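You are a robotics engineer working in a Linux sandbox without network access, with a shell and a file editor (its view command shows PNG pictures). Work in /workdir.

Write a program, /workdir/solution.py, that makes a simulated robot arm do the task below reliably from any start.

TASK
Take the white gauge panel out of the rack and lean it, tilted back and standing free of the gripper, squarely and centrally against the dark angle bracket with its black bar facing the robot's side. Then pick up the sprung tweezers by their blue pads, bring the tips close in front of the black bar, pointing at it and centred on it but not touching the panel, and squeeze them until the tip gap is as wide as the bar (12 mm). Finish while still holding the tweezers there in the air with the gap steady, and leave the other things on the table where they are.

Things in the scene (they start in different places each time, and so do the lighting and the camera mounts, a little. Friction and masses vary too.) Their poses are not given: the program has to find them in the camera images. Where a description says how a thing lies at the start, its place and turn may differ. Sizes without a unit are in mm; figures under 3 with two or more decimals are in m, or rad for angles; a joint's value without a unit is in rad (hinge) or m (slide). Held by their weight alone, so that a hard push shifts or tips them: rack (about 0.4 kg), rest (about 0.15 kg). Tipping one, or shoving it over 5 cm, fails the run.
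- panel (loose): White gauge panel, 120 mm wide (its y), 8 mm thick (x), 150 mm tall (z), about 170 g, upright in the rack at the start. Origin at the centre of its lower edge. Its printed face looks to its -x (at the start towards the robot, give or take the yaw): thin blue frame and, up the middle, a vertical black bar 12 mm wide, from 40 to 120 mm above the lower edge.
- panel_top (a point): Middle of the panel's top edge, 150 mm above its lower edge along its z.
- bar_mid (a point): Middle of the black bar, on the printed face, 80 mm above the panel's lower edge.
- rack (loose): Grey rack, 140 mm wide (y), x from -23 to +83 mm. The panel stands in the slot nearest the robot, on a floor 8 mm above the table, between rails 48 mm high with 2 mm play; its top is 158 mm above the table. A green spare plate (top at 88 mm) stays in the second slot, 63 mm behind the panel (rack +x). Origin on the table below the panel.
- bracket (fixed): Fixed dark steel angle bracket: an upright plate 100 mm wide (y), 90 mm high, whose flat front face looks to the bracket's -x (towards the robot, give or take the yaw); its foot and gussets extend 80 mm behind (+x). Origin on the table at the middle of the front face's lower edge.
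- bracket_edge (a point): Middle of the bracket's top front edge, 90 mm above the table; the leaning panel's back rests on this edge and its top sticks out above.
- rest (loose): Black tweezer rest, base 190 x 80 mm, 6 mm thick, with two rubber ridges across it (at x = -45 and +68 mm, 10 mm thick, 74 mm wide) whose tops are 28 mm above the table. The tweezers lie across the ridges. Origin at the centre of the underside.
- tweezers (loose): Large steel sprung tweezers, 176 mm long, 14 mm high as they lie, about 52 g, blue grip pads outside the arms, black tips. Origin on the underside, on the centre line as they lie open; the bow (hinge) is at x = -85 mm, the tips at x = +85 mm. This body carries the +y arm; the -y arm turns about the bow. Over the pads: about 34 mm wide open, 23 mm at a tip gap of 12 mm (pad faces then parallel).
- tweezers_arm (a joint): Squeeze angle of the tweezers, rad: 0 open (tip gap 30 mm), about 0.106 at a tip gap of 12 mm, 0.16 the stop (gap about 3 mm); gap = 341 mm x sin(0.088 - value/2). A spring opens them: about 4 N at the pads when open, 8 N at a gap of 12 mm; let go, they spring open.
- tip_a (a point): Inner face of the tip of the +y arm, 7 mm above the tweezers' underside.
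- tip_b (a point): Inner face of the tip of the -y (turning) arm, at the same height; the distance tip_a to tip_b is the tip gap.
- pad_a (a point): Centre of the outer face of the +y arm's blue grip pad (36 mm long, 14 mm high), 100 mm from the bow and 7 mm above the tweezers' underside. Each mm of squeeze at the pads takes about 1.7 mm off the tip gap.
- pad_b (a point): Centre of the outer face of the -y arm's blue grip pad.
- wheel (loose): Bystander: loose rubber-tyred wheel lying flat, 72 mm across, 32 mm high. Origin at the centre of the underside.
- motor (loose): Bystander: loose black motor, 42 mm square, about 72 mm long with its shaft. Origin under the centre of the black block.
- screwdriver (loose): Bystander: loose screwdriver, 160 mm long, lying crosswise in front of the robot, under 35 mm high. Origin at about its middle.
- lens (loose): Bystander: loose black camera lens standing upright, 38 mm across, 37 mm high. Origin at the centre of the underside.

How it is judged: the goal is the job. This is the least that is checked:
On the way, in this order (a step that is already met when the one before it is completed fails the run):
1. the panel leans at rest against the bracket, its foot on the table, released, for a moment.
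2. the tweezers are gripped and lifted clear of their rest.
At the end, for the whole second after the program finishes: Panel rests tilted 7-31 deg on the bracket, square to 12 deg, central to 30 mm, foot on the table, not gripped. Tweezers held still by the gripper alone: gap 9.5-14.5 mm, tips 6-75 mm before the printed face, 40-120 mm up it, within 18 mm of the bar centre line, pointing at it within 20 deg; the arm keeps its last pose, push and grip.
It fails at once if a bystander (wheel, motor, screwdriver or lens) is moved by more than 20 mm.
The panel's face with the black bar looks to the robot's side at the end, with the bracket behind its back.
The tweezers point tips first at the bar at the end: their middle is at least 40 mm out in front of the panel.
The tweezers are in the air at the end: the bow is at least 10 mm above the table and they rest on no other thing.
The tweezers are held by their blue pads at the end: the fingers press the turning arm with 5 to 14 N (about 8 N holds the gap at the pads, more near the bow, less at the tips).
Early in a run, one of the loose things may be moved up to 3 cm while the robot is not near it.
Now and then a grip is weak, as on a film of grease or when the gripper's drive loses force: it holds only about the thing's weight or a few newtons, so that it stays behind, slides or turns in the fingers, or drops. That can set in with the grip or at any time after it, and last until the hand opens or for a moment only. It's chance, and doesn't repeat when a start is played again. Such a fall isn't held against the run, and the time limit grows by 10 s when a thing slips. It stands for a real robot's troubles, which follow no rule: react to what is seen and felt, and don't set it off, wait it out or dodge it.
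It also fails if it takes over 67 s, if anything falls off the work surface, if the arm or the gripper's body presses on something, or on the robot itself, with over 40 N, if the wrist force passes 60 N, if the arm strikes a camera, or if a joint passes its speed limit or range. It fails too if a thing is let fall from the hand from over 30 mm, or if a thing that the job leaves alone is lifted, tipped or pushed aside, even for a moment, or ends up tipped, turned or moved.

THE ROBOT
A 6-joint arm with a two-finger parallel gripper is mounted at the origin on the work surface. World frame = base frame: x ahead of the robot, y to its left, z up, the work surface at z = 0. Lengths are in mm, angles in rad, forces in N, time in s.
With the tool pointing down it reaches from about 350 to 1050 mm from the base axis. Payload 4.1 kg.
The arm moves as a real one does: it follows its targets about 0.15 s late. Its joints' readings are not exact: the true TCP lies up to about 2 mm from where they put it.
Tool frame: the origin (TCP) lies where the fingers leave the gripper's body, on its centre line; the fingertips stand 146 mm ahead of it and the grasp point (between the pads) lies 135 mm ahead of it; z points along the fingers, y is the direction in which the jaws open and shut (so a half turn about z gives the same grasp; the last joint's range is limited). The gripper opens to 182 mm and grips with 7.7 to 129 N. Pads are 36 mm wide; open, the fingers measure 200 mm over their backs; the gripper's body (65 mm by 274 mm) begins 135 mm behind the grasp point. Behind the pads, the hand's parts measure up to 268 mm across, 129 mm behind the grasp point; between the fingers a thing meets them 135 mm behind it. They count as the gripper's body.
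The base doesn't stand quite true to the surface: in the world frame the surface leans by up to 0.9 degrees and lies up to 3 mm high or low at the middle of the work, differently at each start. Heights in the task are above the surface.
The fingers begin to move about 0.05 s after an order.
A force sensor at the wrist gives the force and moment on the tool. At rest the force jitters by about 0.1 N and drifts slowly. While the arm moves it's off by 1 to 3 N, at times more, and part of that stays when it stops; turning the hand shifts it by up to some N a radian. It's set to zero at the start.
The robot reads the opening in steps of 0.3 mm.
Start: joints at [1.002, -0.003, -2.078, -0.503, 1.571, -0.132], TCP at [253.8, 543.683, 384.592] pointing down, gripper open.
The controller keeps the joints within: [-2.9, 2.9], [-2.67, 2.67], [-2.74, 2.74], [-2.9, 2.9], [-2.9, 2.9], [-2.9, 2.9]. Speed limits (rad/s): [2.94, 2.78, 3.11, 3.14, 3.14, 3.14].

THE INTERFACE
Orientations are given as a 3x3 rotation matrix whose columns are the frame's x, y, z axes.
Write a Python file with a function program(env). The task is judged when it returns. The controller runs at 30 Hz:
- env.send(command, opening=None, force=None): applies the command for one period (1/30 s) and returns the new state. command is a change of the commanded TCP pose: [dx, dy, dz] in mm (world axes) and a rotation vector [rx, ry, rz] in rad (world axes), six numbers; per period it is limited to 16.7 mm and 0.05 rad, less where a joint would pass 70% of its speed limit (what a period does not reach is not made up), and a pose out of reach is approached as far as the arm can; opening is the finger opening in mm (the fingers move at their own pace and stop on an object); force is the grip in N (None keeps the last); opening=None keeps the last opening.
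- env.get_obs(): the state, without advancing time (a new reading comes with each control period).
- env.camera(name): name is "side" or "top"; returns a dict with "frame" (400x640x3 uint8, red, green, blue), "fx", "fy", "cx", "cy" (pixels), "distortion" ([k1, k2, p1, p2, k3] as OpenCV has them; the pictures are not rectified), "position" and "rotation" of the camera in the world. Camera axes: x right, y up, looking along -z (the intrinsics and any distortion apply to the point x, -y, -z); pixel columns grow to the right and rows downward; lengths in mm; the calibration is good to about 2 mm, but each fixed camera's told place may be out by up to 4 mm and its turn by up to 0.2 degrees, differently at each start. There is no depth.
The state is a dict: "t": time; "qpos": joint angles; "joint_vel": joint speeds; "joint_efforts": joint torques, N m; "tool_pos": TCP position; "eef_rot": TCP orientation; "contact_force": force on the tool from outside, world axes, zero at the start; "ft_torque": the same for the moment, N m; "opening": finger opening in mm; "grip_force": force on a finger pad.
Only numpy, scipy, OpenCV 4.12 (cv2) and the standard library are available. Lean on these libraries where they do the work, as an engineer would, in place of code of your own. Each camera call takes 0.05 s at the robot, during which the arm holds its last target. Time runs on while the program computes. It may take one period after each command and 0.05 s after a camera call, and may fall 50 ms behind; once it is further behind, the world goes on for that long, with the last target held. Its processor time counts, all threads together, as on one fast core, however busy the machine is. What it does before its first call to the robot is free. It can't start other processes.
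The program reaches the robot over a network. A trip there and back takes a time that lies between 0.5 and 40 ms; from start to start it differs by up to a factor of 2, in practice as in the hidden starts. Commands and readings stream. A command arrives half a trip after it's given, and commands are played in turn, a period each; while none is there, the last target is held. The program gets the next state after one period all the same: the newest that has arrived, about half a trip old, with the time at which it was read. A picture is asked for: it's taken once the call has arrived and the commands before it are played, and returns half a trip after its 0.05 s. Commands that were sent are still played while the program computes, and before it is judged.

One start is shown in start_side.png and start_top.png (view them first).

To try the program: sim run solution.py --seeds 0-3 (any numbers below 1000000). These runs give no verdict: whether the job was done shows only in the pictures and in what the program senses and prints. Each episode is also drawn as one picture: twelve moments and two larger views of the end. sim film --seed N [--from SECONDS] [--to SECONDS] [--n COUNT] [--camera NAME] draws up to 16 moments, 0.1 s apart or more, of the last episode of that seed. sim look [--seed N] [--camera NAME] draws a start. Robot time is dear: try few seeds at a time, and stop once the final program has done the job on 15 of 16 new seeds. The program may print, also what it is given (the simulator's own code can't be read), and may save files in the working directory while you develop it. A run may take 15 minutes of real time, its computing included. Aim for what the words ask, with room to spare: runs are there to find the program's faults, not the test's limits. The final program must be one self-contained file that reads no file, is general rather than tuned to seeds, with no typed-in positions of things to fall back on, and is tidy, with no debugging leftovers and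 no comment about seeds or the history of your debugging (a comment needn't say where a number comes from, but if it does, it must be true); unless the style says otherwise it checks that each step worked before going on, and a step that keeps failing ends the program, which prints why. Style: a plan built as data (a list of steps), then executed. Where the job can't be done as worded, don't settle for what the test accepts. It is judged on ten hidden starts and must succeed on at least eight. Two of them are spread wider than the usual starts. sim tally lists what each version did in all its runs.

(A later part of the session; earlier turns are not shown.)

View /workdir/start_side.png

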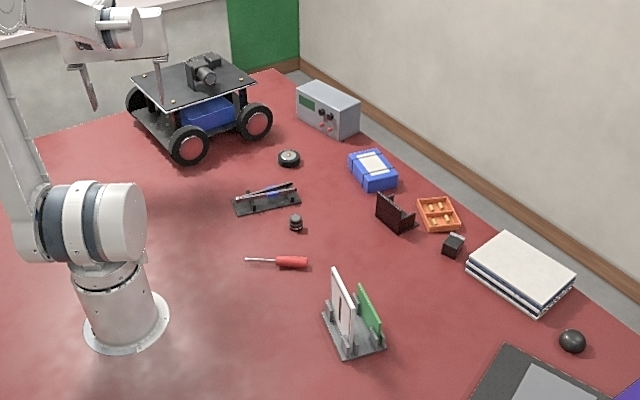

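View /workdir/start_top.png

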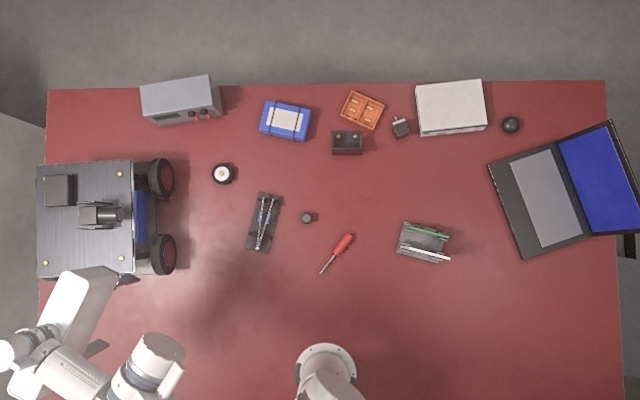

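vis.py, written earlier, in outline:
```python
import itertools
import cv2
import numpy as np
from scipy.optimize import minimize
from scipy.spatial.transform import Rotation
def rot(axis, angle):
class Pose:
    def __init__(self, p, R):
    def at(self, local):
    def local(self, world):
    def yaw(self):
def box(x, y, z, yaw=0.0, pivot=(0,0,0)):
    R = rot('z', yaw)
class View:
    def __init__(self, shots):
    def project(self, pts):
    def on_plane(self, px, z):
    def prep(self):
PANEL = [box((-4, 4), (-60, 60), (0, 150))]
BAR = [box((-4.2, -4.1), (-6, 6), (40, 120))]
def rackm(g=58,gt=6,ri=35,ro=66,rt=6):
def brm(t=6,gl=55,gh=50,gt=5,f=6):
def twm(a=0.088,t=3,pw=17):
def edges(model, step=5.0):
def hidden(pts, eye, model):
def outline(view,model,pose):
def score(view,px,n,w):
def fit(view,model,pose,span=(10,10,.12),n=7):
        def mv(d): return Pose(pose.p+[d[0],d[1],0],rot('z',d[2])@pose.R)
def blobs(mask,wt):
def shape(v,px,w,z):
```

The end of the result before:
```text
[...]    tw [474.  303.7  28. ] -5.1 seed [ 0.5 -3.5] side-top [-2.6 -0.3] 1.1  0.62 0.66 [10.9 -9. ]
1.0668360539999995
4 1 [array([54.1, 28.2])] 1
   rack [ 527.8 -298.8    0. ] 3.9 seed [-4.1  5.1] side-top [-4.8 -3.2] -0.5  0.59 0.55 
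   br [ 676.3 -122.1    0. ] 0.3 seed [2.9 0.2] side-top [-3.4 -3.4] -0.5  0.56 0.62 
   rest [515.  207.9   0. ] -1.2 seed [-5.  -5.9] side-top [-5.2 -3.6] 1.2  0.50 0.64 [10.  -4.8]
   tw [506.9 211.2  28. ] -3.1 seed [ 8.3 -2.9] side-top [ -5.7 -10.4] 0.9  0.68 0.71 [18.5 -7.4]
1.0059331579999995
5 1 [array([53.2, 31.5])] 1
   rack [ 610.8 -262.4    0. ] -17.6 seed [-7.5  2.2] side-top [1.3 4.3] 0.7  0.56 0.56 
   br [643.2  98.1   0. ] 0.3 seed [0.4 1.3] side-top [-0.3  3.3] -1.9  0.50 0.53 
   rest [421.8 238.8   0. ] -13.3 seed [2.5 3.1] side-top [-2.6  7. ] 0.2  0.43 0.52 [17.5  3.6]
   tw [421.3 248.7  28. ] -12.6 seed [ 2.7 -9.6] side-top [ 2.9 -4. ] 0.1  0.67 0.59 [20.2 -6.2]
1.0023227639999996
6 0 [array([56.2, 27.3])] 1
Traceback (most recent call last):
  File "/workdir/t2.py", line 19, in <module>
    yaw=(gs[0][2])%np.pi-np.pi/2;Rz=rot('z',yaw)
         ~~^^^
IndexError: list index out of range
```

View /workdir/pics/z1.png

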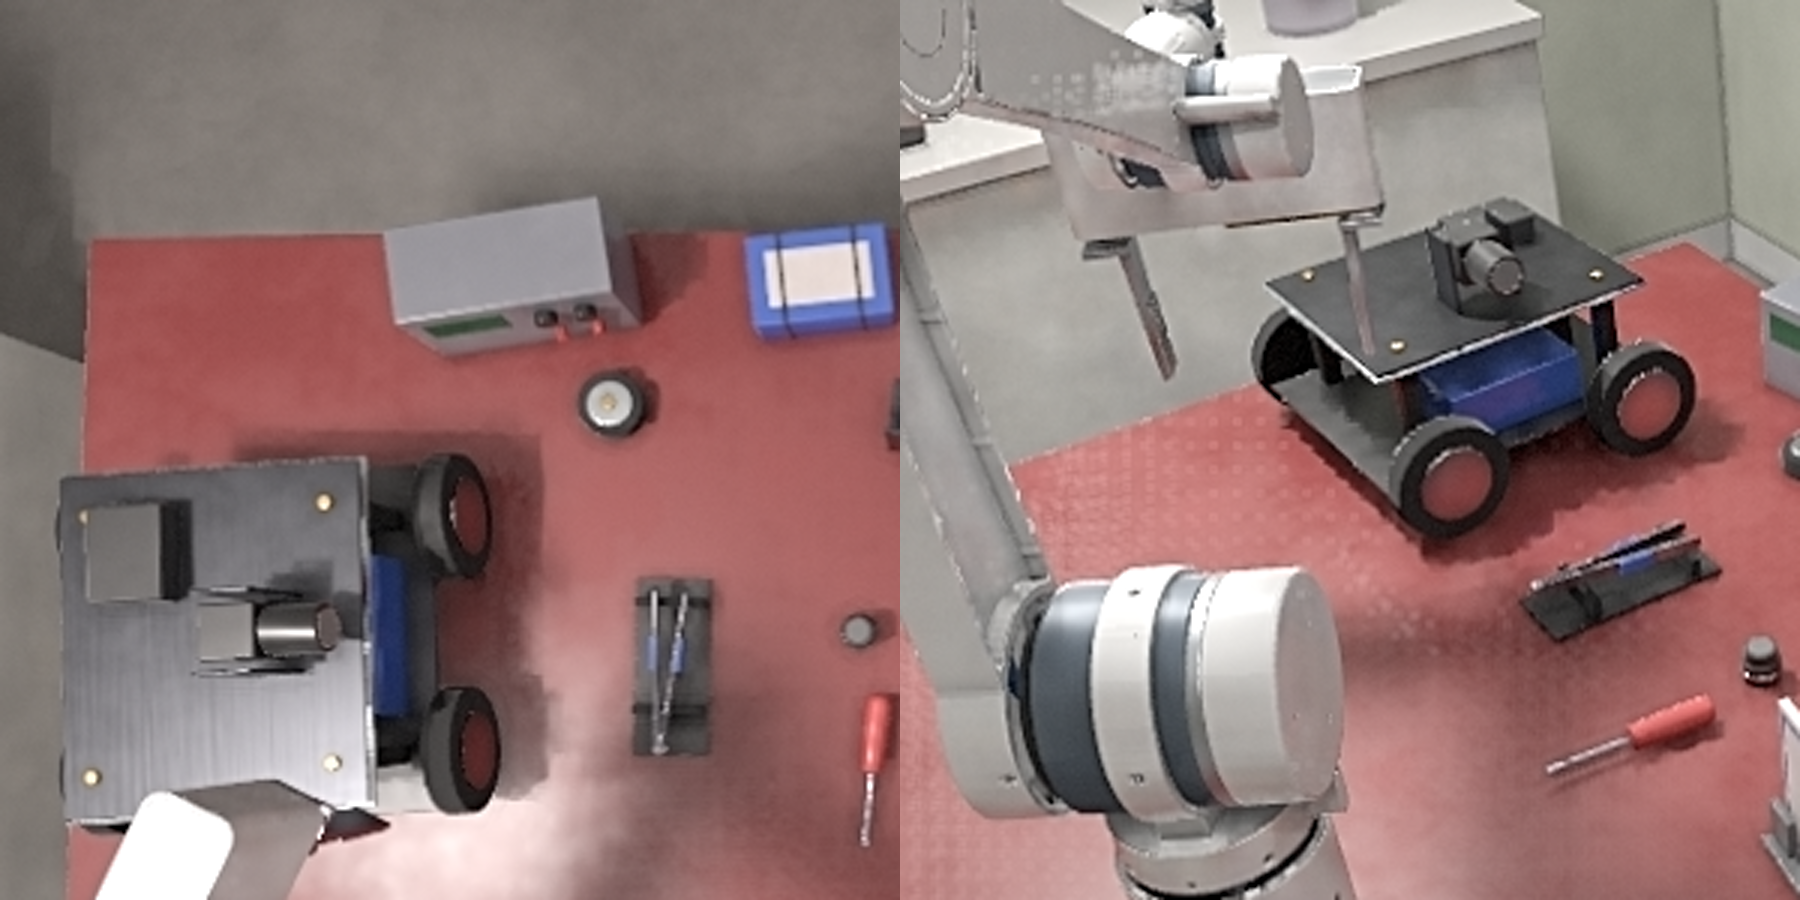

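```bash
cd /workdir; cat > vis.py <<'E'
import itertools
from functools import cached_property
import cv2
import numpy as np
from scipy.optimize import minimize
from scipy.spatial.transform import Rotation

cv2.setNumThreads(1)

def turn(rx=0.0, ry=0.0, rz=0.0):
    """Rotation about x, then y, then z (fixed axes)."""
    return Rotation.from_euler("xyz", [rx, ry, rz]).as_matrix()


class Pose:
    def __init__(self, p=(0, 0, 0), R=np.eye(3)):
        self.p, self.R = np.array(p, float), R

    def at(self, local):
        return self.p + np.asarray(local, float) @ self.R.T

    def local(self, world):
        return (np.asarray(world, float) - self.p) @ self.R

    def __mul__(self, other):
        return Pose(self.at(other.p), self.R @ other.R)

    def inverse(self):
        return Pose(-self.p @ self.R, self.R.T)

    @property
    def yaw(self):
        return np.arctan2(-self.R[0, 1], self.R[1, 1])


def box(x, y, z, frame=Pose()):
    lo, hi = np.sort(np.array([x, y, z], float)).T
    return frame * Pose((lo + hi) / 2), (hi - lo) / 2


def blocked(points, eye, boxes):
    """Which points have one of the boxes on the line of sight: (in front, anywhere)."""
    front, anywhere = np.zeros((2, len(points)), bool)
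    for pose, half in boxes:
        o = pose.local(points)
        d = pose.local(eye) - o + 1e-9
        t = (np.array([-half, half])[:, None] - o) / d
        near, far = t.min(0).max(1), t.max(0).min(1)
        anywhere |= far > near
        front |= (far > near) & (far > 1e-3)
    return front, anywhere


class Model:
    """A thing as parts (colour cue, weight, boxes): each cue rises across its part's outline."""

    def __init__(self, *parts):
        self.parts = parts
        self.boxes = [b for _, _, boxes in parts for b in boxes]
        self.edges = [self._edge_samples(boxes) for _, _, boxes in parts]

    @staticmethod
    def _edge_samples(boxes, step=5.0):
        rows = []
        for pose, half in boxes:
            for axis, u, v in itertools.product(range(3), (-1, 1), (-1, 1)):
                n = int(2 * half[axis] / step)
                q = np.roll(np.c_[(2 * np.arange(n) + 1.0) / max(n, 1) - 1, [u] * n, [v] * n], axis, 1)
                rows.append(np.c_[pose.at(q * half), np.tile(pose.R[:, axis], (n, 1))])
        return np.vstack(rows)

    def outline(self, view, pose, occluders=()):
        """Visible outline samples per part: (cue, points, inward image normals, weights)."""
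        eye = pose.local(view.eye)
        others = [(pose.inverse() * p, half) for p, half in occluders]
        out = []
        for (cue, weight, boxes), edges in zip(self.parts, self.edges):
            pts, along = edges[:, :3], edges[:, 3:]
            across = np.cross(along, eye - pts)
            length = np.linalg.norm(across, axis=1, keepdims=True) + 1e-9
            across /= length
            plus, minus = (blocked(pts + s * across, eye, boxes)[1] for s in (0.1, -0.1))
            inward = across * np.where(plus, 1, -1)[:, None]
            keep = (plus != minus) & ~blocked(pts - 0.1 * inward, eye, self.boxes + others)[0]
            if keep.any():
                pts, inward = pts[keep], inward[keep]
                normal = view.project(pose.at(pts + inward)) - view.project(pose.at(pts))
                normal /= np.linalg.norm(normal, axis=1, keepdims=True)
                out.append((cue, pts, normal, weight * length[keep, 0] / np.linalg.norm(eye)))
        return out


class View:
    """One camera's picture with its calibration and colour cues."""

    def __init__(self, shots):
        s = shots[0]
        self.rgb = np.mean([shot["frame"] for shot in shots], axis=0, dtype=np.float32)
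        self.eye = np.asarray(s["position"], float)
        self.R = np.asarray(s["rotation"]) * [1, -1, -1]
        self.K = np.array([[s["fx"], 0, s["cx"]], [0, s["fy"], s["cy"]], [0, 0, 1]])
        self.distortion = np.asarray(s["distortion"], float)
        r, g, b = cv2.split(self.rgb)
        total = r + g + b + 30
        self.cue = {
            "bright": np.log(np.minimum(g, b) + 30),
            "dark": -np.log(r + 30),
            "grey": 4 * (g - r) / total,
            "green": 8 * np.minimum(g - b, g - 0.9 * r).clip(0) / total,
            "blue": 6 * (b - np.maximum(r, g)).clip(0) / total,
            "brass": 6 * (np.minimum(r, g) - b).clip(0) / total,
        }
        self._gradients = {}

    def project(self, points):
        c = (points - self.eye) @ self.R
        u = c[..., :2] / c[..., 2:]
        r2 = (u * u).sum(-1, keepdims=True)
        k1, k2, _, _, k3 = self.distortion
        return u * (1 + r2 * (k1 + r2 * (k2 + r2 * k3))) * self.K.diagonal()[:2] + self.K[:2, 2]

    def on_plane(self, pixels, z):
        u = cv2.undistortPoints(np.asarray(pixels, float).reshape(-1, 1, 2), self.K, self.distortion)[:, 0]
        d = np.c_[u, np.ones(len(u))] @ self.R.T
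        return self.eye + d * (z - self.eye[2]) / d[:, 2:]

    def contrast(self, cue, pixels, normals):
        """How clearly the cue rises along the normals at the pixels, from -1 to 1."""
        if cue not in self._gradients:
            self._gradients[cue] = cv2.merge([cv2.Scharr(self.cue[cue], -1, *d, scale=1 / 32) for d in ((1, 0), (0, 1))])
        g = cv2.remap(self._gradients[cue], pixels.astype(np.float32), None, cv2.INTER_CUBIC)
        g = g[..., 0] * normals[:, 0] + g[..., 1] * normals[:, 1]
        return g / (abs(g) + 0.15)

    def blobs(self, cue, level, z, merge=1):
        """Small patches of a cue, laid on the plane at height z: (centre, (length, width), heading)."""
        strength = self.cue[cue] - level
        mask = cv2.dilate(np.uint8(strength > 0), np.ones((merge, merge), np.uint8))
        _, labels, stats, _ = cv2.connectedComponentsWithStats(mask)
        for i, (x, y, w, h, area) in enumerate(stats):
            if i and area < 900:
                rows, cols = np.nonzero((labels[y:y + h, x:x + w] == i) & (strength[y:y + h, x:x + w] > 0))
                if len(rows) >= 4:
                    q = self.on_plane(np.c_[cols + x, rows + y], z)
                    spread, axes = np.linalg.eigh(np.cov(q[:, :2].T))
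                    centre = np.average(q, 0, strength[rows + y, cols + x])
                    yield centre, np.sqrt(12 * abs(spread))[::-1], np.arctan2(axes[1, 1], axes[0, 1])


def fit(views, model, place, span, occluders=(), cells=7):
    """Best pose place(d) of the model for |d| up to about span, and its outline score (1 is perfect)."""
    span = np.array(span, float)
    best = np.zeros(len(span))
    for coarse in (True, False):
        pose = place(best * span)
        nudged = [place((best + 0.1 * e) * span) for e in np.eye(len(span))]
        terms = []
        for view in views:
            for cue, pts, normals, weights in model.outline(view, pose, occluders):
                px = view.project(pose.at(pts))
                slope = np.array([(view.project(p.at(pts)) - px).ravel() * 10 for p in nudged])
                terms.append((view, cue, px, slope, normals, weights))
        total = sum(t[-1].sum() for t in terms)

        def cost(steps):
            return -sum(view.contrast(cue, px + (steps @ slope).reshape(len(steps), -1, 2), normals) @ weights
                        for view, cue, px, slope, normals, weights in terms) / total

        start = np.zeros(len(span))
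        if coarse:
            grid = np.array(list(itertools.product(np.linspace(-1, 1, cells), repeat=len(span))))
            best = grid[cost(grid).argmin()]
            continue
        simplex = np.vstack([start, np.eye(len(span)) / cells])
        result = minimize(lambda d: cost(d[None])[0], start, method="Nelder-Mead",
                          options=dict(initial_simplex=simplex, xatol=0.01, fatol=1e-3))
        best = best + result.x
    return place(best * span), -result.fun


def sliding(pose):
    return lambda d: Pose(pose.p + [d[0], d[1], 0], turn(rz=d[2]) @ pose.R)

def rackm():
    return Model(("grey",.5,[box((-23, 83), (-70, 70), (0, 8)),box((-4, 4), (-60, 60), (8, 157.9)),box((60, 66), (-58, 58), (8, 87.9))]+[box((x-11,x+11),(s*35,s*66),(8,48)) for x in (0,63) for s in(-1,1)]),
      ("green",1,[box((60, 66), (-58, 58), (8, 88))]),("bright",2,[box((-4,4),(-60,60),(157.9,158))]),("dark",1,[box((-4.2, -4.1), (-6, 6), (48, 128))]))
def brm(t=6,gl=55,gh=50,gt=5,f=6,bx=60,by=28,gy=50):
    return Model(("dark",1,[box((0, t), (-50, 50), (0, 90)), box((t, 80), (-50, 50), (0, f)), box((t, gl), (gy-gt, gy), (f, gh)), box((t, gl), (-gy, gt-gy), (f, gh))]),
      ("brass",1,[box((bx-5.1,bx+5.1),(s*by-5.1,s*by+5.1),(f,f+4)) for s in(-1,1)]))
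def twm(a=0.088,t=3,pw=8.2):
    fr=[(s,Pose((-85,0,0),turn(rz=s*a))) for s in(-1,1)]
    return Model(("blue",3,[box((82,118),(s*t,s*pw),(0,14),f) for s,f in fr]),("bright",1,[box((0,155),(0,s*t),(13.9,14),f) for s,f in fr]),("dark",0,[box((0,170),(0,s*t),(0,13.9),f) for s,f in fr]))
REST=Model(("dark",1,[box((-95,95),(-40,40),(0,6)),box((-50,-40),(-37,37),(6,28)),box((63,73),(-37,37),(6,28))]))
def draw(v,items,c,S=6,r=45):
    u=np.round(v.project(c)).astype(int)
    im=cv2.copyMakeBorder(np.clip(v.rgb[...,::-1]*150/np.median(v.rgb[150:350,150:450,0]),0,255).astype(np.uint8),r,r,r,r,0)[u[1]:u[1]+2*r,u[0]:u[0]+2*r]
    im=cv2.resize(im,None,fx=S,fy=S,interpolation=cv2.INTER_CUBIC)
    for m,p in items:
      for o in m.outline(v,p):
        for q in v.project(p.at(o[1])):
            cv2.circle(im,tuple(np.round((q-u+r+.5)*S-.5).astype(int)),1,(0,255,255),-1)
    return im
E
cat > t2.py <<'E'
from vis import *
import pickle,glob,time
np.set_printoptions(precision=1,suppress=True,linewidth=200)
D=[pickle.load(open(f,'rb')) for f in sorted(glob.glob('data/start_*'))]
R={};pics=[];M=rackm(),brm(),twm()
for i,d in enumerate(D):
    t0=time.process_time()
    t,s=View(d['top']),View(d['side'])
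    gs=[x for x in t.blobs('green',.35,75) if 90<x[1][0]<150 and x[1][1]<35]
    bs=[x for x in t.blobs('blue',.25,40,5) if 25<x[1][0]<65 and x[1][1]>20]
    ys=[x[0] for x in t.blobs('brass',.2,10) if x[1][0]<30]
    prs=[(a,b) for a in ys for b in ys if 48<np.linalg.norm(a-b)<64 and a[1]-b[1]>35]
    print(i,[x[1] for x in gs],[x[1] for x in bs],len(prs))
    yaw=(gs[0][2])%np.pi-np.pi/2;Rz=turn(rz=yaw)
    rack=Pose(gs[0][0]*[1,1,0]-Rz@[63,0,0],Rz)
    a,b=prs[0];Rz=turn(rz=np.arctan2(-(a-b)[0],(a-b)[1]))
    br=Pose((a+b)/2*[1,1,0]-Rz@[60,0,0],Rz)
    c=bs[0][0]*[1,1,0]
    rest=max((fit([t],REST,sliding(Pose(c-turn(rz=y)@[15,0,0],turn(rz=y))),(10,10,.15)) for y in (-.35,0,.35)),key=lambda x:x[1])[0]
    row=[]
    for name,m,p in(('rack',M[0],rack),('br',M[1],br),('rest',REST,rest),('tw',M[2],None)):
        if p is None: p=Pose(pt.p+[0,0,28],pt.R)
        pt,st=fit([t],m,sliding(p),(9,9,.1));ps,ss=fit([s],m,sliding(pt),span=(16,16,.05),cells=9)
        R[i,name]=(pt,ps)
        print('  ',name,pt.p,'%.1f'%np.degrees(pt.yaw),'seed',pt.local(p.p)[:2],'%.1f'%np.degrees(p.yaw-pt.yaw),'side-top',(ps.p-pt.p)[:2],'%.1f  %.2f %.2f'%(np.degrees(ps.yaw-pt.yaw),st,ss), pt.local(c)[:2] if name in('rest','tw') else '')
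        row+=[np.vstack([draw(t,[(m,pt)],pt.at([20,0,40]),6,40),draw(s,[(m,ps)],pt.at([20,0,50]),5,48)])]
    pics.append(np.hstack(row))
print(time.process_time()-t0)
cv2.imwrite('pics/z1.png',np.vstack([pics[3],pics[6]]))
pickle.dump(R,open('data/fits.pkl','wb'))
E
OMP_NUM_THREADS=1 python3 t2.py
```

View /workdir/pics/z1.png

```text
0 [array([111.1,  14.3])] [array([51.8, 33.6])] 0
Traceback (most recent call last):
  File "/workdir/t2.py", line 16, in <module>
    a,b=prs[0];Rz=turn(rz=np.arctan2(-(a-b)[0],(a-b)[1]))
        ~~~^^^
IndexError: list index out of range
```

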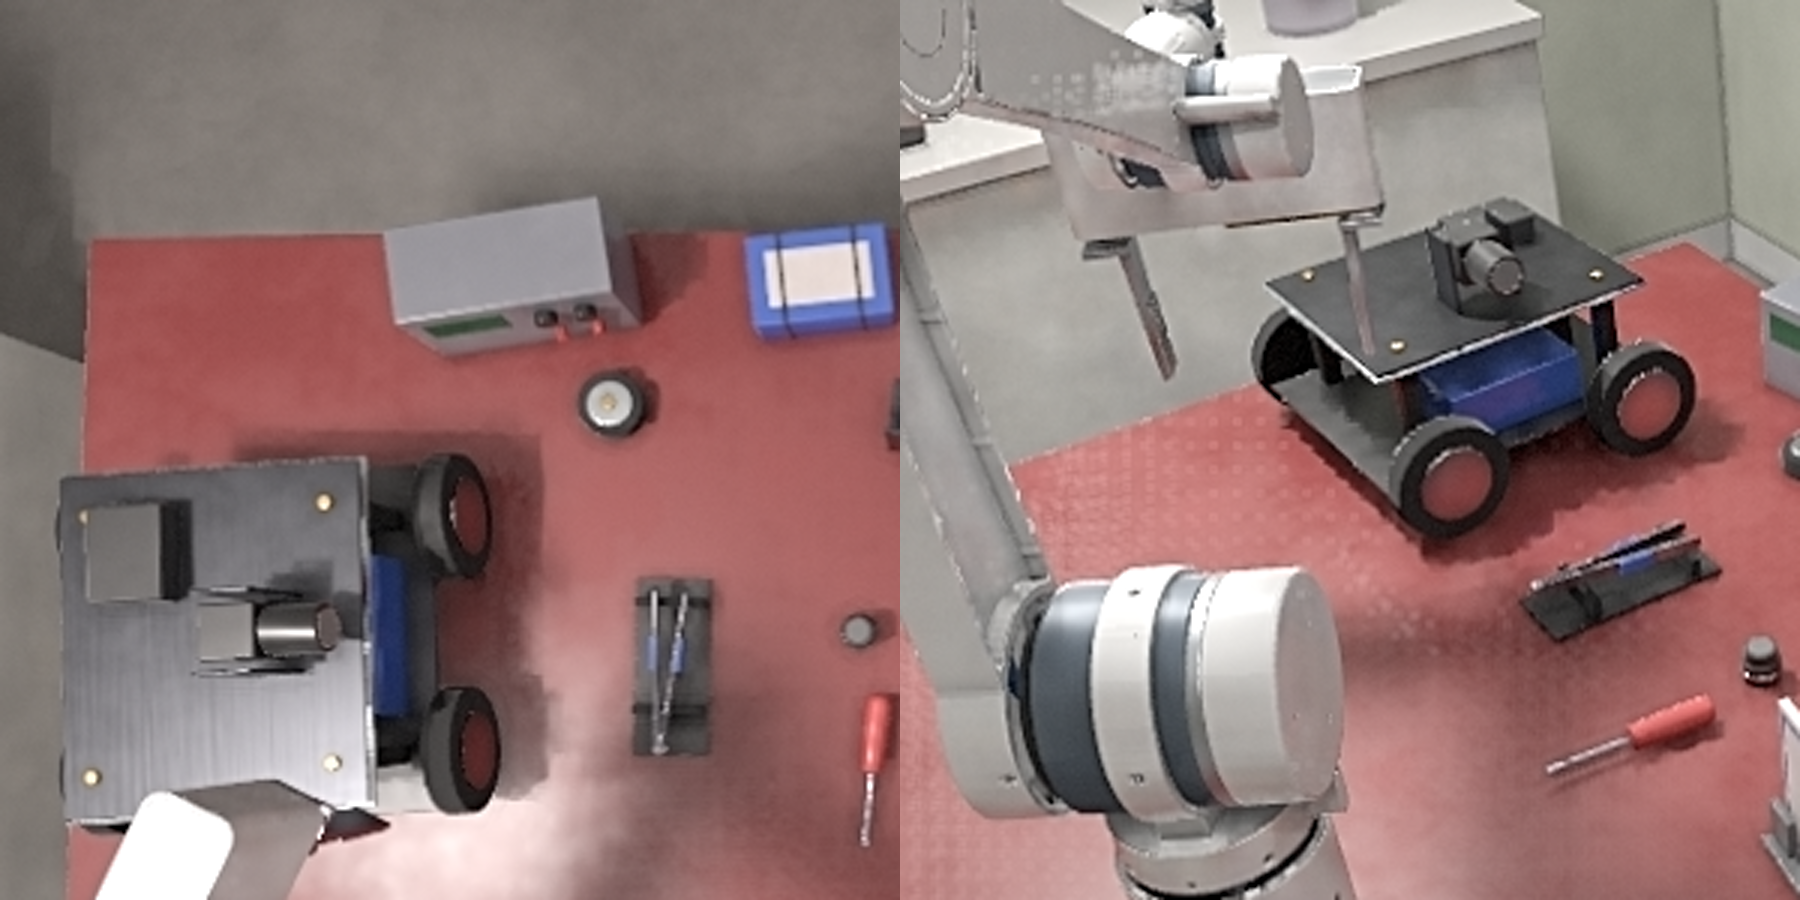

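```bash
cd /workdir; cat > t3.py <<'E'
from vis import *
import pickle,glob,time
np.set_printoptions(precision=1,suppress=True,linewidth=200)
D=[pickle.load(open(f,'rb')) for f in sorted(glob.glob('data/start_*'))]
rows=[]
for i,d in enumerate(D):
    t=View(d['top'])
    if i<2:
      for l in(.2,.3,.4): print(i,l,[(x[0][:2],x[1]) for x in t.blobs('brass',l,10) if abs(x[0][1])<300 and 500<x[0][0]<800])
    rows.append(np.dstack([t.cue[k][100:270,170:470] for k in('blue','green','brass')]))
cv2.imwrite('pics/z2.png',cv2.resize(np.clip(np.vstack([np.hstack(rows[i*4:i*4+4]) for i in range(4)])*255,0,255).astype(np.uint8),None,fx=1.5,fy=1.5))
E
python3 t3.py
```

View /workdir/pics/z2.png

```text
0 0.2 [(array([ 705.1, -189.3]), array([9.9, 9.3])), (array([648.8, 256.1]), array([15.5, 13.1])), (array([ 573.3, -162. ]), array([9.2, 5.7]))]
0 0.3 []
0 0.4 [(array([ 798.7, -138.5]), array([109.9,  80.5]))]
1 0.2 [(array([674.1, 234.5]), array([14.5, 11. ])), (array([609.8,  57.6]), array([18.3, 17.4])), (array([597.8,  -0. ]), array([18.1, 17.9]))]
1 0.3 []
1 0.4 []
```

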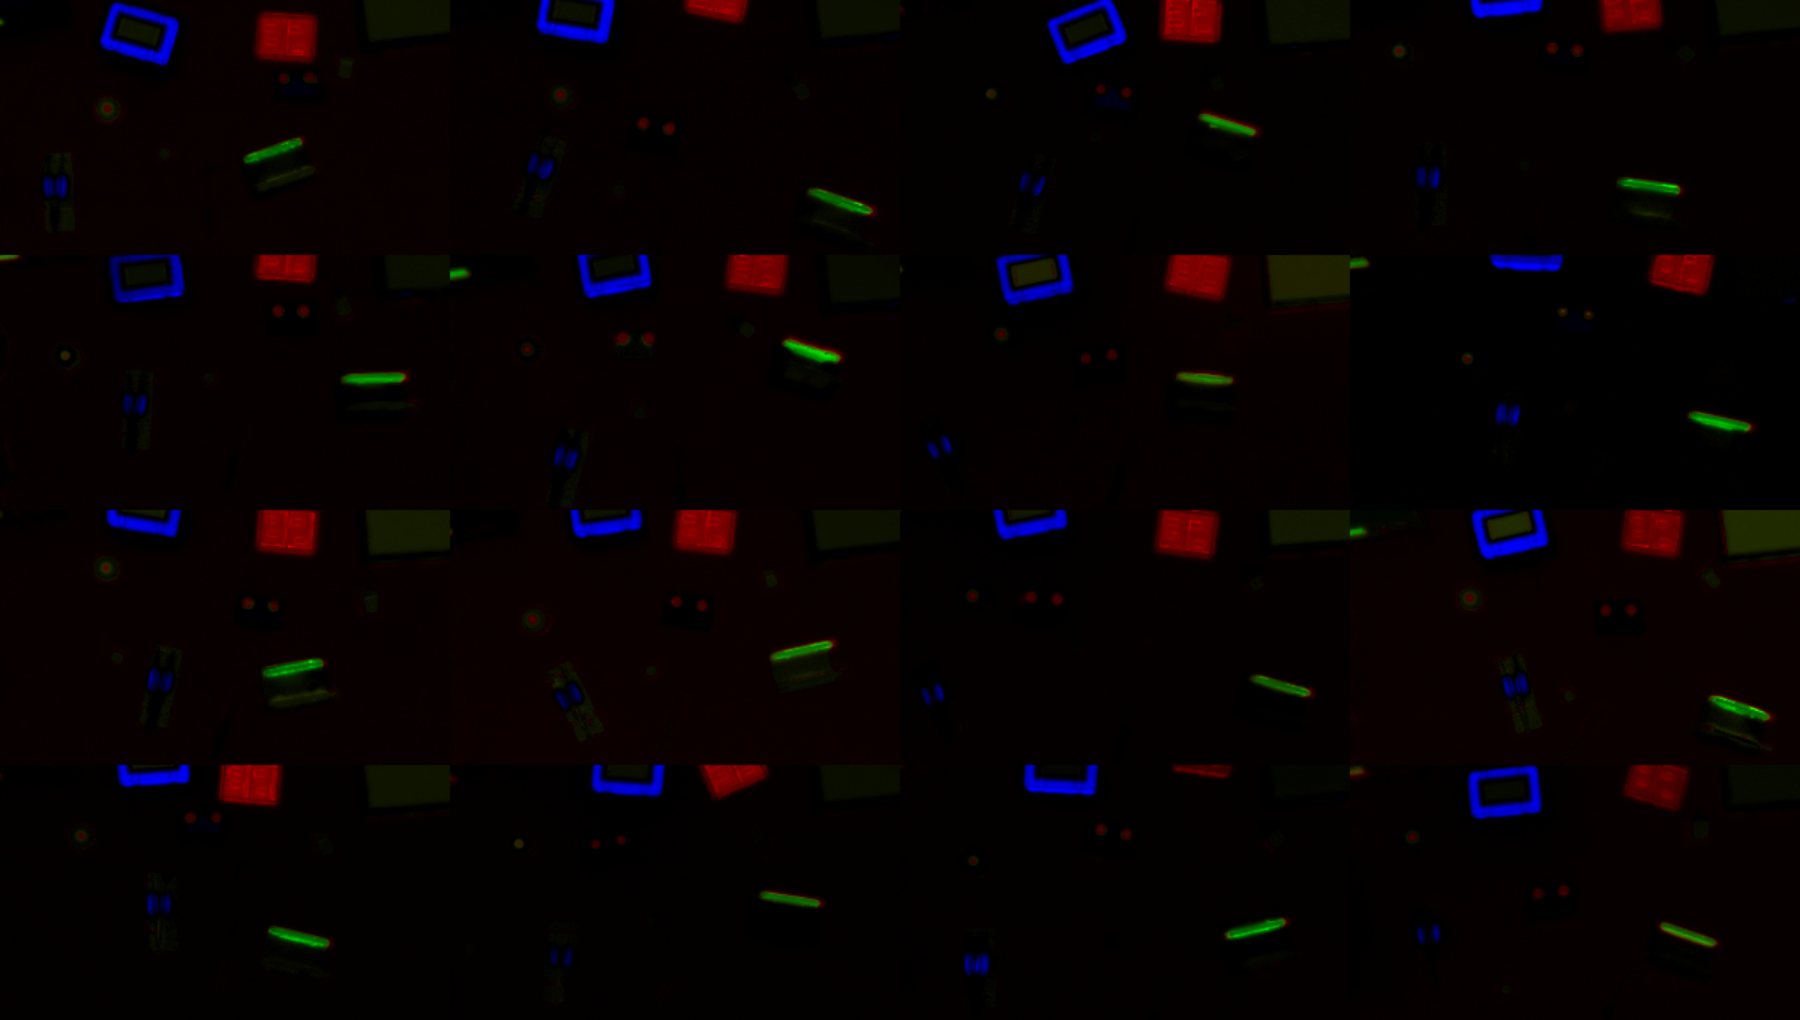

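```bash
cd /workdir; python3 - <<'E'
s=open('vis.py').read()
s=s.replace('''"brass": 6 * (np.minimum(r, g) - b).clip(0) / total,''','''"brass": cv2.morphologyEx(12 * (np.minimum(r, g) - b).clip(0) / total, cv2.MORPH_TOPHAT, np.ones((11, 11))),''')
s=s.replace('("brass",1,','("bright",1,')
open('vis.py','w').write(s)
s=open('t2.py').read()
s=s.replace("t.blobs('brass',.2,10)","t.blobs('brass',.17,10)").replace("'blue',.25","'blue',.17").replace("    a,b=prs[0];","    a,b=min(prs,key=lambda p:abs(p[0][1]));")
open('t2.py','w').write(s)
E
OMP_NUM_THREADS=1 python3 t2.py
```

```text
0 [array([111.1,  14.3])] [array([52.1, 38.3])] 3
   rack [ 486.  -120.5    0. ] 17.9 seed [-1.   7.6] -0.5 side-top [  0.4 -10.5] -0.1  0.57 0.65 
   br [761.7 -67.6   0. ] -55.4 seed [ 5.3 -4.5] 2.8 side-top [ 3.6 -4.9] -2.5  0.06 0.09 
   rest [469.6 362.8   0. ] 1.5 seed [ 0.2 -0.1] -0.0 side-top [  0.7 -17. ] -3.1  0.45 0.36 [ 9.  -3.7]
   tw [460.6 362.1  28. ] -0.6 seed [9.  0.8] 2.1 side-top [  1.2 -13.4] -1.0  0.42 0.37 [18.2 -2.6]
1 [array([108.8,  16.1])] [array([53.8, 35.2])] 9
   rack [ 381.6 -330.5    0. ] -19.9 seed [ -1.3 -12.6] -0.3 side-top [-5.2 -1.7] 0.5  0.55 0.63 
   br [ 855.6 -104.1    0. ] 46.1 seed [-1.4 11.8] -2.4 side-top [15.7 -1.5] -3.6  0.06 0.03 
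   rest [497.3 277.    0. ] -20.6 seed [3.1 0.4] -0.3 side-top [-0.7 -0.2] -3.1  0.41 0.56 [20.4 -5.5]
   tw [501.7 277.   28. ] -21.0 seed [-4.1 -1.6] 0.4 side-top [-0.2 -0.3] 0.3  0.42 0.29 [16.4 -6.9]
2 [array([105.4,  15.6])] [array([58.2, 36.3])] 2
   rack [ 546.8 -209.     0. ] -16.4 seed [-2.8  1.1] 1.0 side-top [-1.8  3.9] -0.4  0.61 0.61 
   br [623.3  18.4   0. ] -5.5 seed [0.4 3.6] -1.0 side-top [ 1.6 11. ] -2.9  0.42 0.58 
   rest [456.9 187.    0. ] -15.3 seed [0.1 0.1] 0.1 side-top [-2.9  3.7] -4.5  0.49 0.53 [18.9 -3.3]
   tw [458.8 190.2  28. ] -17.4 seed [-0.9 -3.6] 2.1 side-top [-4.9  8.7] 0.2  0.48 0.34 [18.1 -6.2]
3 [array([114.4,  15. ])] [array([52.1, 37.2])] 1
   rack [ 398.9 -154.3    0. ] -8.0 seed [ 0.9 -6.7] -0.7 side-top [-1.7  0. ] -1.1  0.57 0.62 
   br [700.4  16.1   0. ] -6.4 seed [0.7 0.7] 0.1 side-top [3.  2.1] 0.1  0.48 0.63 
   rest [472.6 301.2   0. ] -1.2 seed [ 0.5 -0. ] 0.0 side-top [0.8 1.8] -4.5  0.44 0.48 [11.6 -6.9]
   tw [466.7 301.9  28. ] -4.4 seed [ 6.  -0.3] 3.2 side-top [-8.1  7.8] 0.8  0.38 0.27 [18.  -6.5]
4 [array([114.7,  16.8])] [array([51.7, 33.2])] 3
   rack [ 525.8 -299.1    0. ] 3.4 seed [-2.6  2.3] -0.4 side-top [-3.7 -3.3] -0.1  0.58 0.56 
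   br [ 677.9 -119.7    0. ] 0.9 seed [ 0.9 -2.4] -0.2 side-top [-0.7 -4.1] -0.8  0.42 0.54 
   rest [512.5 208.4   0. ] -0.9 seed [0.4 0.1] -0.2 side-top [ -2.2 -11.6] -5.0  0.45 0.47 [12.5 -5. ]
   tw [507.4 210.8  28. ] -2.9 seed [ 5.3 -2.1] 2.0 side-top [-10.4  -5.5] 0.8  0.47 0.39 [18.  -6.7]
5 [array([107.8,  21.4])] [array([49.9, 36.6])] 1
   rack [ 611.8 -261.6    0. ] -17.3 seed [-6.4 -1.6] 0.9 side-top [1.3 4.1] 0.7  0.57 0.57 
   br [643.4  99.6   0. ] -0.5 seed [ 0.2 -0.1] -0.1 side-top [-0.6  3. ] -0.7  0.46 0.53 
   rest [419.1 240.3   0. ] -13.4 seed [0.1 0.1] -0.2 side-top [-1.2  3.6] -2.0  0.45 0.49 [20.4  2.8]
   tw [421.4 245.7  28. ] -12.7 seed [-1.1 -5.7] -0.7 side-top [1.4 3.9] 0.0  0.47 0.32 [19.4 -3.2]
6 [] [array([53.4, 33.8])] 2
Traceback (most recent call last):
  File "/workdir/t2.py", line 14, in <module>
    yaw=(gs[0][2])%np.pi-np.pi/2;Rz=turn(rz=yaw)
         ~~^^^
IndexError: list index out of range
```

```bash
cd /workdir; cat > t2.py <<'E'
from vis import *
import pickle,glob,time
np.set_printoptions(precision=1,suppress=True,linewidth=200)
D=[pickle.load(open(f,'rb')) for f in sorted(glob.glob('data/start_*'))]
R={};pics=[];M=rackm(),brm(),twm()
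def best(t,m,c,span): return max((fit([t],m,sliding(p),span) for p in c),key=lambda x:x[1])[0]
for i,d in enumerate(D):
    t0=time.process_time()
    t,s=View(d['top']),View(d['side'])
    gs=[x for l in(.25,.4) for x in t.blobs('green',l,75) if 80<x[1][0]<150 and x[1][1]<35]
    bs=[x for x in t.blobs('blue',.17,35,5) if 25<x[1][0]<65 and x[1][1]>20]
    ys=[x[0] for x in t.blobs('brass',.17,10) if x[1][0]<30]
    prs=[(a,b) for a in ys for b in ys if 48<np.linalg.norm(a-b)<64 and a[1]-b[1]>35]
    print(i,[x[1] for x in gs],[x[1] for x in bs],len(prs))
    rack=best(t,M[0],[Pose(g[0]*[1,1,0],turn(rz=g[2]%np.pi-np.pi/2))*Pose((-63,0,0)) for g in gs],(12,15,.08))
    br=best(t,M[1],[Pose((a+b)/2*[1,1,0],turn(rz=np.arctan2(-(a-b)[0],(a-b)[1])))*Pose((-60,0,0)) for a,b in prs],(6,6,.08))
    c=bs[0][0]*[1,1,0]
    rest=best(t,REST,[Pose(c-turn(rz=y)@[15,0,0],turn(rz=y)) for y in (-.35,0,.35)],(10,10,.15))
    row=[]
    for name,m,p in(('rack',M[0],rack),('br',M[1],br),('rest',REST,rest),('tw',M[2],None)):
        if p is None: p=Pose(pt.p+[0,0,28],pt.R)
        pt,st=fit([t],m,sliding(p),(9,9,.1));ps,ss=fit([s],m,sliding(pt),span=(16,16,.05),cells=9)
        R[i,name]=(pt,ps)
        print('  ',name,pt.p,'%.1f'%np.degrees(pt.yaw),'seed',pt.local(p.p)[:2],'%.1f'%np.degrees(p.yaw-pt.yaw),'side-top',(ps.p-pt.p)[:2],'%.1f  %.2f %.2f'%(np.degrees(ps.yaw-pt.yaw),st,ss), pt.local(c)[:2] if name in('tw',) else '')
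        row+=[np.vstack([draw(t,[(m,pt)],pt.at([20,0,40]),6,40),draw(s,[(m,ps)],pt.at([20,0,50]),5,48)])]
    pics.append(np.hstack(row))
print(time.process_time()-t0)
cv2.imwrite('pics/z1.png',np.vstack([pics[3],pics[6]]))
pickle.dump(R,open('data/fits.pkl','wb'))
E
rm pics/z1.png; OMP_NUM_THREADS=1 python3 t2.py
```

View /workdir/pics/z1.png

```text
0 [array([116.1,  17. ]), array([110.4,  13.8])] [array([52.3, 38.4])] 3
   rack [ 486.  -120.6    0. ] 18.0 seed [0. 0.] 0.0 side-top [  0.3 -10.4] -0.0  0.57 0.65 
   br [ 646.3 -159.5    0. ] 0.9 seed [ 0.1 -0. ] 0.0 side-top [  0.9 -15.2] 0.0  0.38 0.50 
   rest [469.7 362.8   0. ] 1.4 seed [0.1 0. ] 0.1 side-top [  1.2 -16.4] -2.2  0.45 0.35 
   tw [460.6 362.1  28. ] -0.5 seed [9.2 0.8] 1.9 side-top [  0.7 -13.4] -0.8  0.42 0.36 [18.3 -1.1]
1 [array([118.7,  18.4]), array([102.5,   8.2])] [array([54. , 35.4])] 9
   rack [ 381.7 -330.3    0. ] -19.9 seed [0. 0.] 0.0 side-top [-5.3 -1.8] 0.5  0.55 0.63 
   br [545.1  36.2   0. ] -9.4 seed [0.  0.1] -0.2 side-top [-4.5  3.6] -3.4  0.38 0.61 
   rest [497.2 276.9   0. ] -20.4 seed [3.2 0.7] -0.4 side-top [-0.7 -0.2] -3.0  0.41 0.56 
   tw [501.5 277.   28. ] -21.1 seed [-4.  -1.7] 0.7 side-top [-1.7  0.3] 0.6  0.42 0.30 [16.3 -5.6]
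2 [array([108.3,  18.4]), array([108.5,  11.9])] [array([58.4, 36.4])] 2
   rack [ 546.8 -209.     0. ] -16.4 seed [-0.  0.] -0.0 side-top [-1.7  4.2] -0.5  0.61 0.61 
   br [623.5  18.4   0. ] -5.4 seed [-0.3  1.1] -0.6 side-top [ 1.4 10.9] -2.8  0.42 0.58 
   rest [456.8 187.1   0. ] -15.2 seed [0.1 0. ] -0.0 side-top [-2.7  3.5] -4.5  0.49 0.53 
   tw [458.7 190.2  28. ] -17.5 seed [-0.9 -3.5] 2.3 side-top [-1.   7.4] 0.2  0.48 0.34 [18.1 -5.4]
3 [array([117.5,  17.6]), array([112.5,  13.9])] [array([52.3, 37.4])] 1
   rack [ 399.  -153.8    0. ] -8.0 seed [-0.1 -0.1] 0.1 side-top [-1.8 -0.5] -1.0  0.57 0.62 
   br [700.3  16.1   0. ] -6.3 seed [-0.  0.] 0.1 side-top [2.8 2. ] -0.0  0.48 0.63 
   rest [472.5 301.2   0. ] -1.3 seed [0.5 0. ] 0.1 side-top [0.9 1.8] -4.4  0.44 0.48 
   tw [466.5 301.9  28. ] -4.4 seed [ 6.1 -0.2] 3.2 side-top [-8.1  7.9] 0.2  0.38 0.27 [18.2 -5.3]
4 [array([116. ,  19.8]), array([109.9,  14.8])] [array([51.9, 33.3])] 3
   rack [ 525.6 -299.1    0. ] 3.2 seed [-0.  0.] 0.1 side-top [-3.7 -3.3] -0.0  0.58 0.56 
   br [ 677.8 -119.7    0. ] 0.9 seed [-0.  -0.1] -0.0 side-top [-0.6 -4. ] -1.1  0.42 0.54 
   rest [512.9 208.4   0. ] -1.1 seed [-0.   0.1] 0.0 side-top [ -2.5 -11.5] -4.8  0.45 0.47 
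   tw [506.8 210.8  28. ] -3.0 seed [ 6.2 -2. ] 1.9 side-top [-10.   -5.4] 0.9  0.47 0.39 [18.8 -5.7]
5 [array([110.3,  24.1]), array([103.9,  20.1])] [array([50.1, 36.8])] 1
   rack [ 611.7 -261.7    0. ] -17.2 seed [0. 0.] 0.0 side-top [1.4 4.1] 0.5  0.58 0.57 
   br [643.5  99.6   0. ] -0.3 seed [-0.   0.1] -0.0 side-top [-0.3  3.1] -0.6  0.46 0.53 
   rest [419.1 240.3   0. ] -13.3 seed [-0.   0.1] -0.2 side-top [-1.1  3.5] -2.0  0.45 0.49 
   tw [422.4 245.5  28. ] -12.7 seed [-2.1 -5.8] -0.7 side-top [0.4 3.8] 0.1  0.47 0.32 [18.1 -2.2]
6 [array([94.3, 16.1])] [array([53.6, 34. ])] 2
   rack [ 546.7 -174.     0. ] -5.0 seed [-0.  -0.1] 0.0 side-top [4.4 8. ] -0.2  0.52 0.64 
   br [597.   37.6   0. ] 7.1 seed [0. 0.] 0.0 side-top [6.1 4.8] -0.8  0.42 0.57 
   rest [450.7 375.5   0. ] 25.8 seed [-0.1  0.1] 0.1 side-top [4.8 7.3] -0.6  0.44 0.57 
   tw [444.  369.3  28. ] 25.3 seed [8.7 2.7] 0.5 side-top [7.  8.6] -0.5  0.47 0.39 [15.6 -0.6]
7 [array([112.1,  21.5]), array([101.4,  17.6])] [array([50.1, 38.5])] 2
   rack [ 454.6 -273.6    0. ] -11.1 seed [-0. -0.] 0.0 side-top [-2.7  2.9] -0.8  0.60 0.59 
   br [689.2  22.7   0. ] -5.1 seed [0. 0.] 0.0 side-top [-2.1  9.2] -1.5  0.34 0.47 
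   rest [498.9 154.2   0. ] -10.6 seed [0.1 0. ] 0.1 side-top [0.4 5.5] -0.7  0.44 0.56 
   tw [504.1 156.8  28. ] -7.3 seed [-4.8 -3.2] -3.2 side-top [0.4 8.2] 0.9  0.41 0.40 [17. -1.]
8 [array([113.8,  19.8]), array([105.8,  16.8])] [array([54.3, 35.5])] 2
   rack [ 470.5 -174.3    0. ] 10.9 seed [ 0. -0.] 0.0 side-top [-3.7 -4.6] 0.8  0.51 0.55 
   br [609.3 -85.4   0. ] -4.9 seed [0.2 0. ] -0.0 side-top [-4.5 -6.7] -2.6  0.37 0.53 
   rest [491.  118.8   0. ] -8.8 seed [ 0.1 -0. ] -0.1 side-top [-6.3 -3.8] 3.7  0.42 0.35 
   tw [486.5 118.7  28. ] -9.5 seed [4.5 0.9] 0.7 side-top [-6.2 -6.8] -0.3  0.46 0.42 [11.1  6.7]
9 [array([120.5,  17.3]), array([111.3,  13.9])] [array([58.2, 33.4])] 11
   rack [ 507.4 -284.3    0. ] 10.7 seed [ 0. -0.] 0.2 side-top [-10.1   3.6] 0.6  0.59 0.59 
   br [621.7 -29.6   0. ] -9.6 seed [ 0.  -0.2] 0.2 side-top [-11.    2.2] -2.0  0.49 0.57 
   rest [475.  210.1   0. ] 27.1 seed [ 0. -0.] 0.1 side-top [-11.5   3.9] -2.0  0.40 0.52 
   tw [472.4 215.7  28. ] 26.8 seed [-0.1 -6.1] 0.4 side-top [-12.7   0.4] -0.0  0.46 0.41 [13.3 -1.5]
10 [array([112.5,  15.5])] [array([50.1, 32.4])] 2
   rack [ 416.4 -331.2    0. ] -14.4 seed [0.  0.2] 0.0 side-top [-0.4  7.2] 0.2  0.54 0.59 
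   br [594.7 169.    0. ] -4.2 seed [ 0. -0.] 0.0 side-top [-0.3 11.3] -1.8  0.36 0.37 
   rest [430.  387.1   0. ] 18.1 seed [0. 0.] 0.0 side-top [0.2 6.6] -5.0  0.37 0.44 
   tw [423.4 388.9  28. ] 19.4 seed [ 5.7 -3.9] -1.3 side-top [-2.9 12. ] -0.7  0.45 0.36 [16.5 -4.6]
11 [array([114.6,  21.3]), array([107.6,  18.5])] [array([52.6, 37.4])] 6
   rack [ 382.2 -312.9    0. ] -18.7 seed [-0.1  0.2] 0.0 side-top [5.6 1.8] -0.1  0.53 0.61 
   br [599.2 -85.7   0. ] 1.8 seed [-0.2  0.7] -0.6 side-top [6.2 2.3] -0.9  0.42 0.53 
   rest [479.4 133.8   0. ] 15.4 seed [ 0.3 -0.1] 0.0 side-top [4.6 0.1] -0.1  0.48 0.48 
   tw [476.2 133.1  28. ] 15.5 seed [ 3.2 -0.2] -0.1 side-top [6.7 1.6] 0.5  0.42 0.43 [19.9  2. ]
12 [array([115.6,  18.7]), array([100.9,  12.4])] [array([57.3, 34.2]), array([41.5, 23.7])] 1
   rack [ 438.1 -151.3    0. ] -12.8 seed [0. 0.] 0.0 side-top [-4.3  3.4] 0.0  0.58 0.65 
   br [703.2  42.3   0. ] -0.5 seed [-0.1  0.1] -0.1 side-top [-6.3  2.3] 1.5  0.50 0.61 
   rest [556.3 127.1   0. ] 3.4 seed [0. 0.] 0.0 side-top [-6.3  3.5] 0.7  0.41 0.40 
   tw [553.2 129.7  28. ] -0.3 seed [ 3.1 -2.5] 3.7 side-top [-6.2  3.1] 0.5  0.48 0.47 [17.   5.8]
13 [array([112.2,  14.8])] [] 1
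Traceback (most recent call last):
  File "/workdir/t2.py", line 17, in <module>
    c=bs[0][0]*[1,1,0]
      ~~^^^
IndexError: list index out of range
```

```text
The path /workdir/pics/z1.png does not exist. Please provide a valid path.
```

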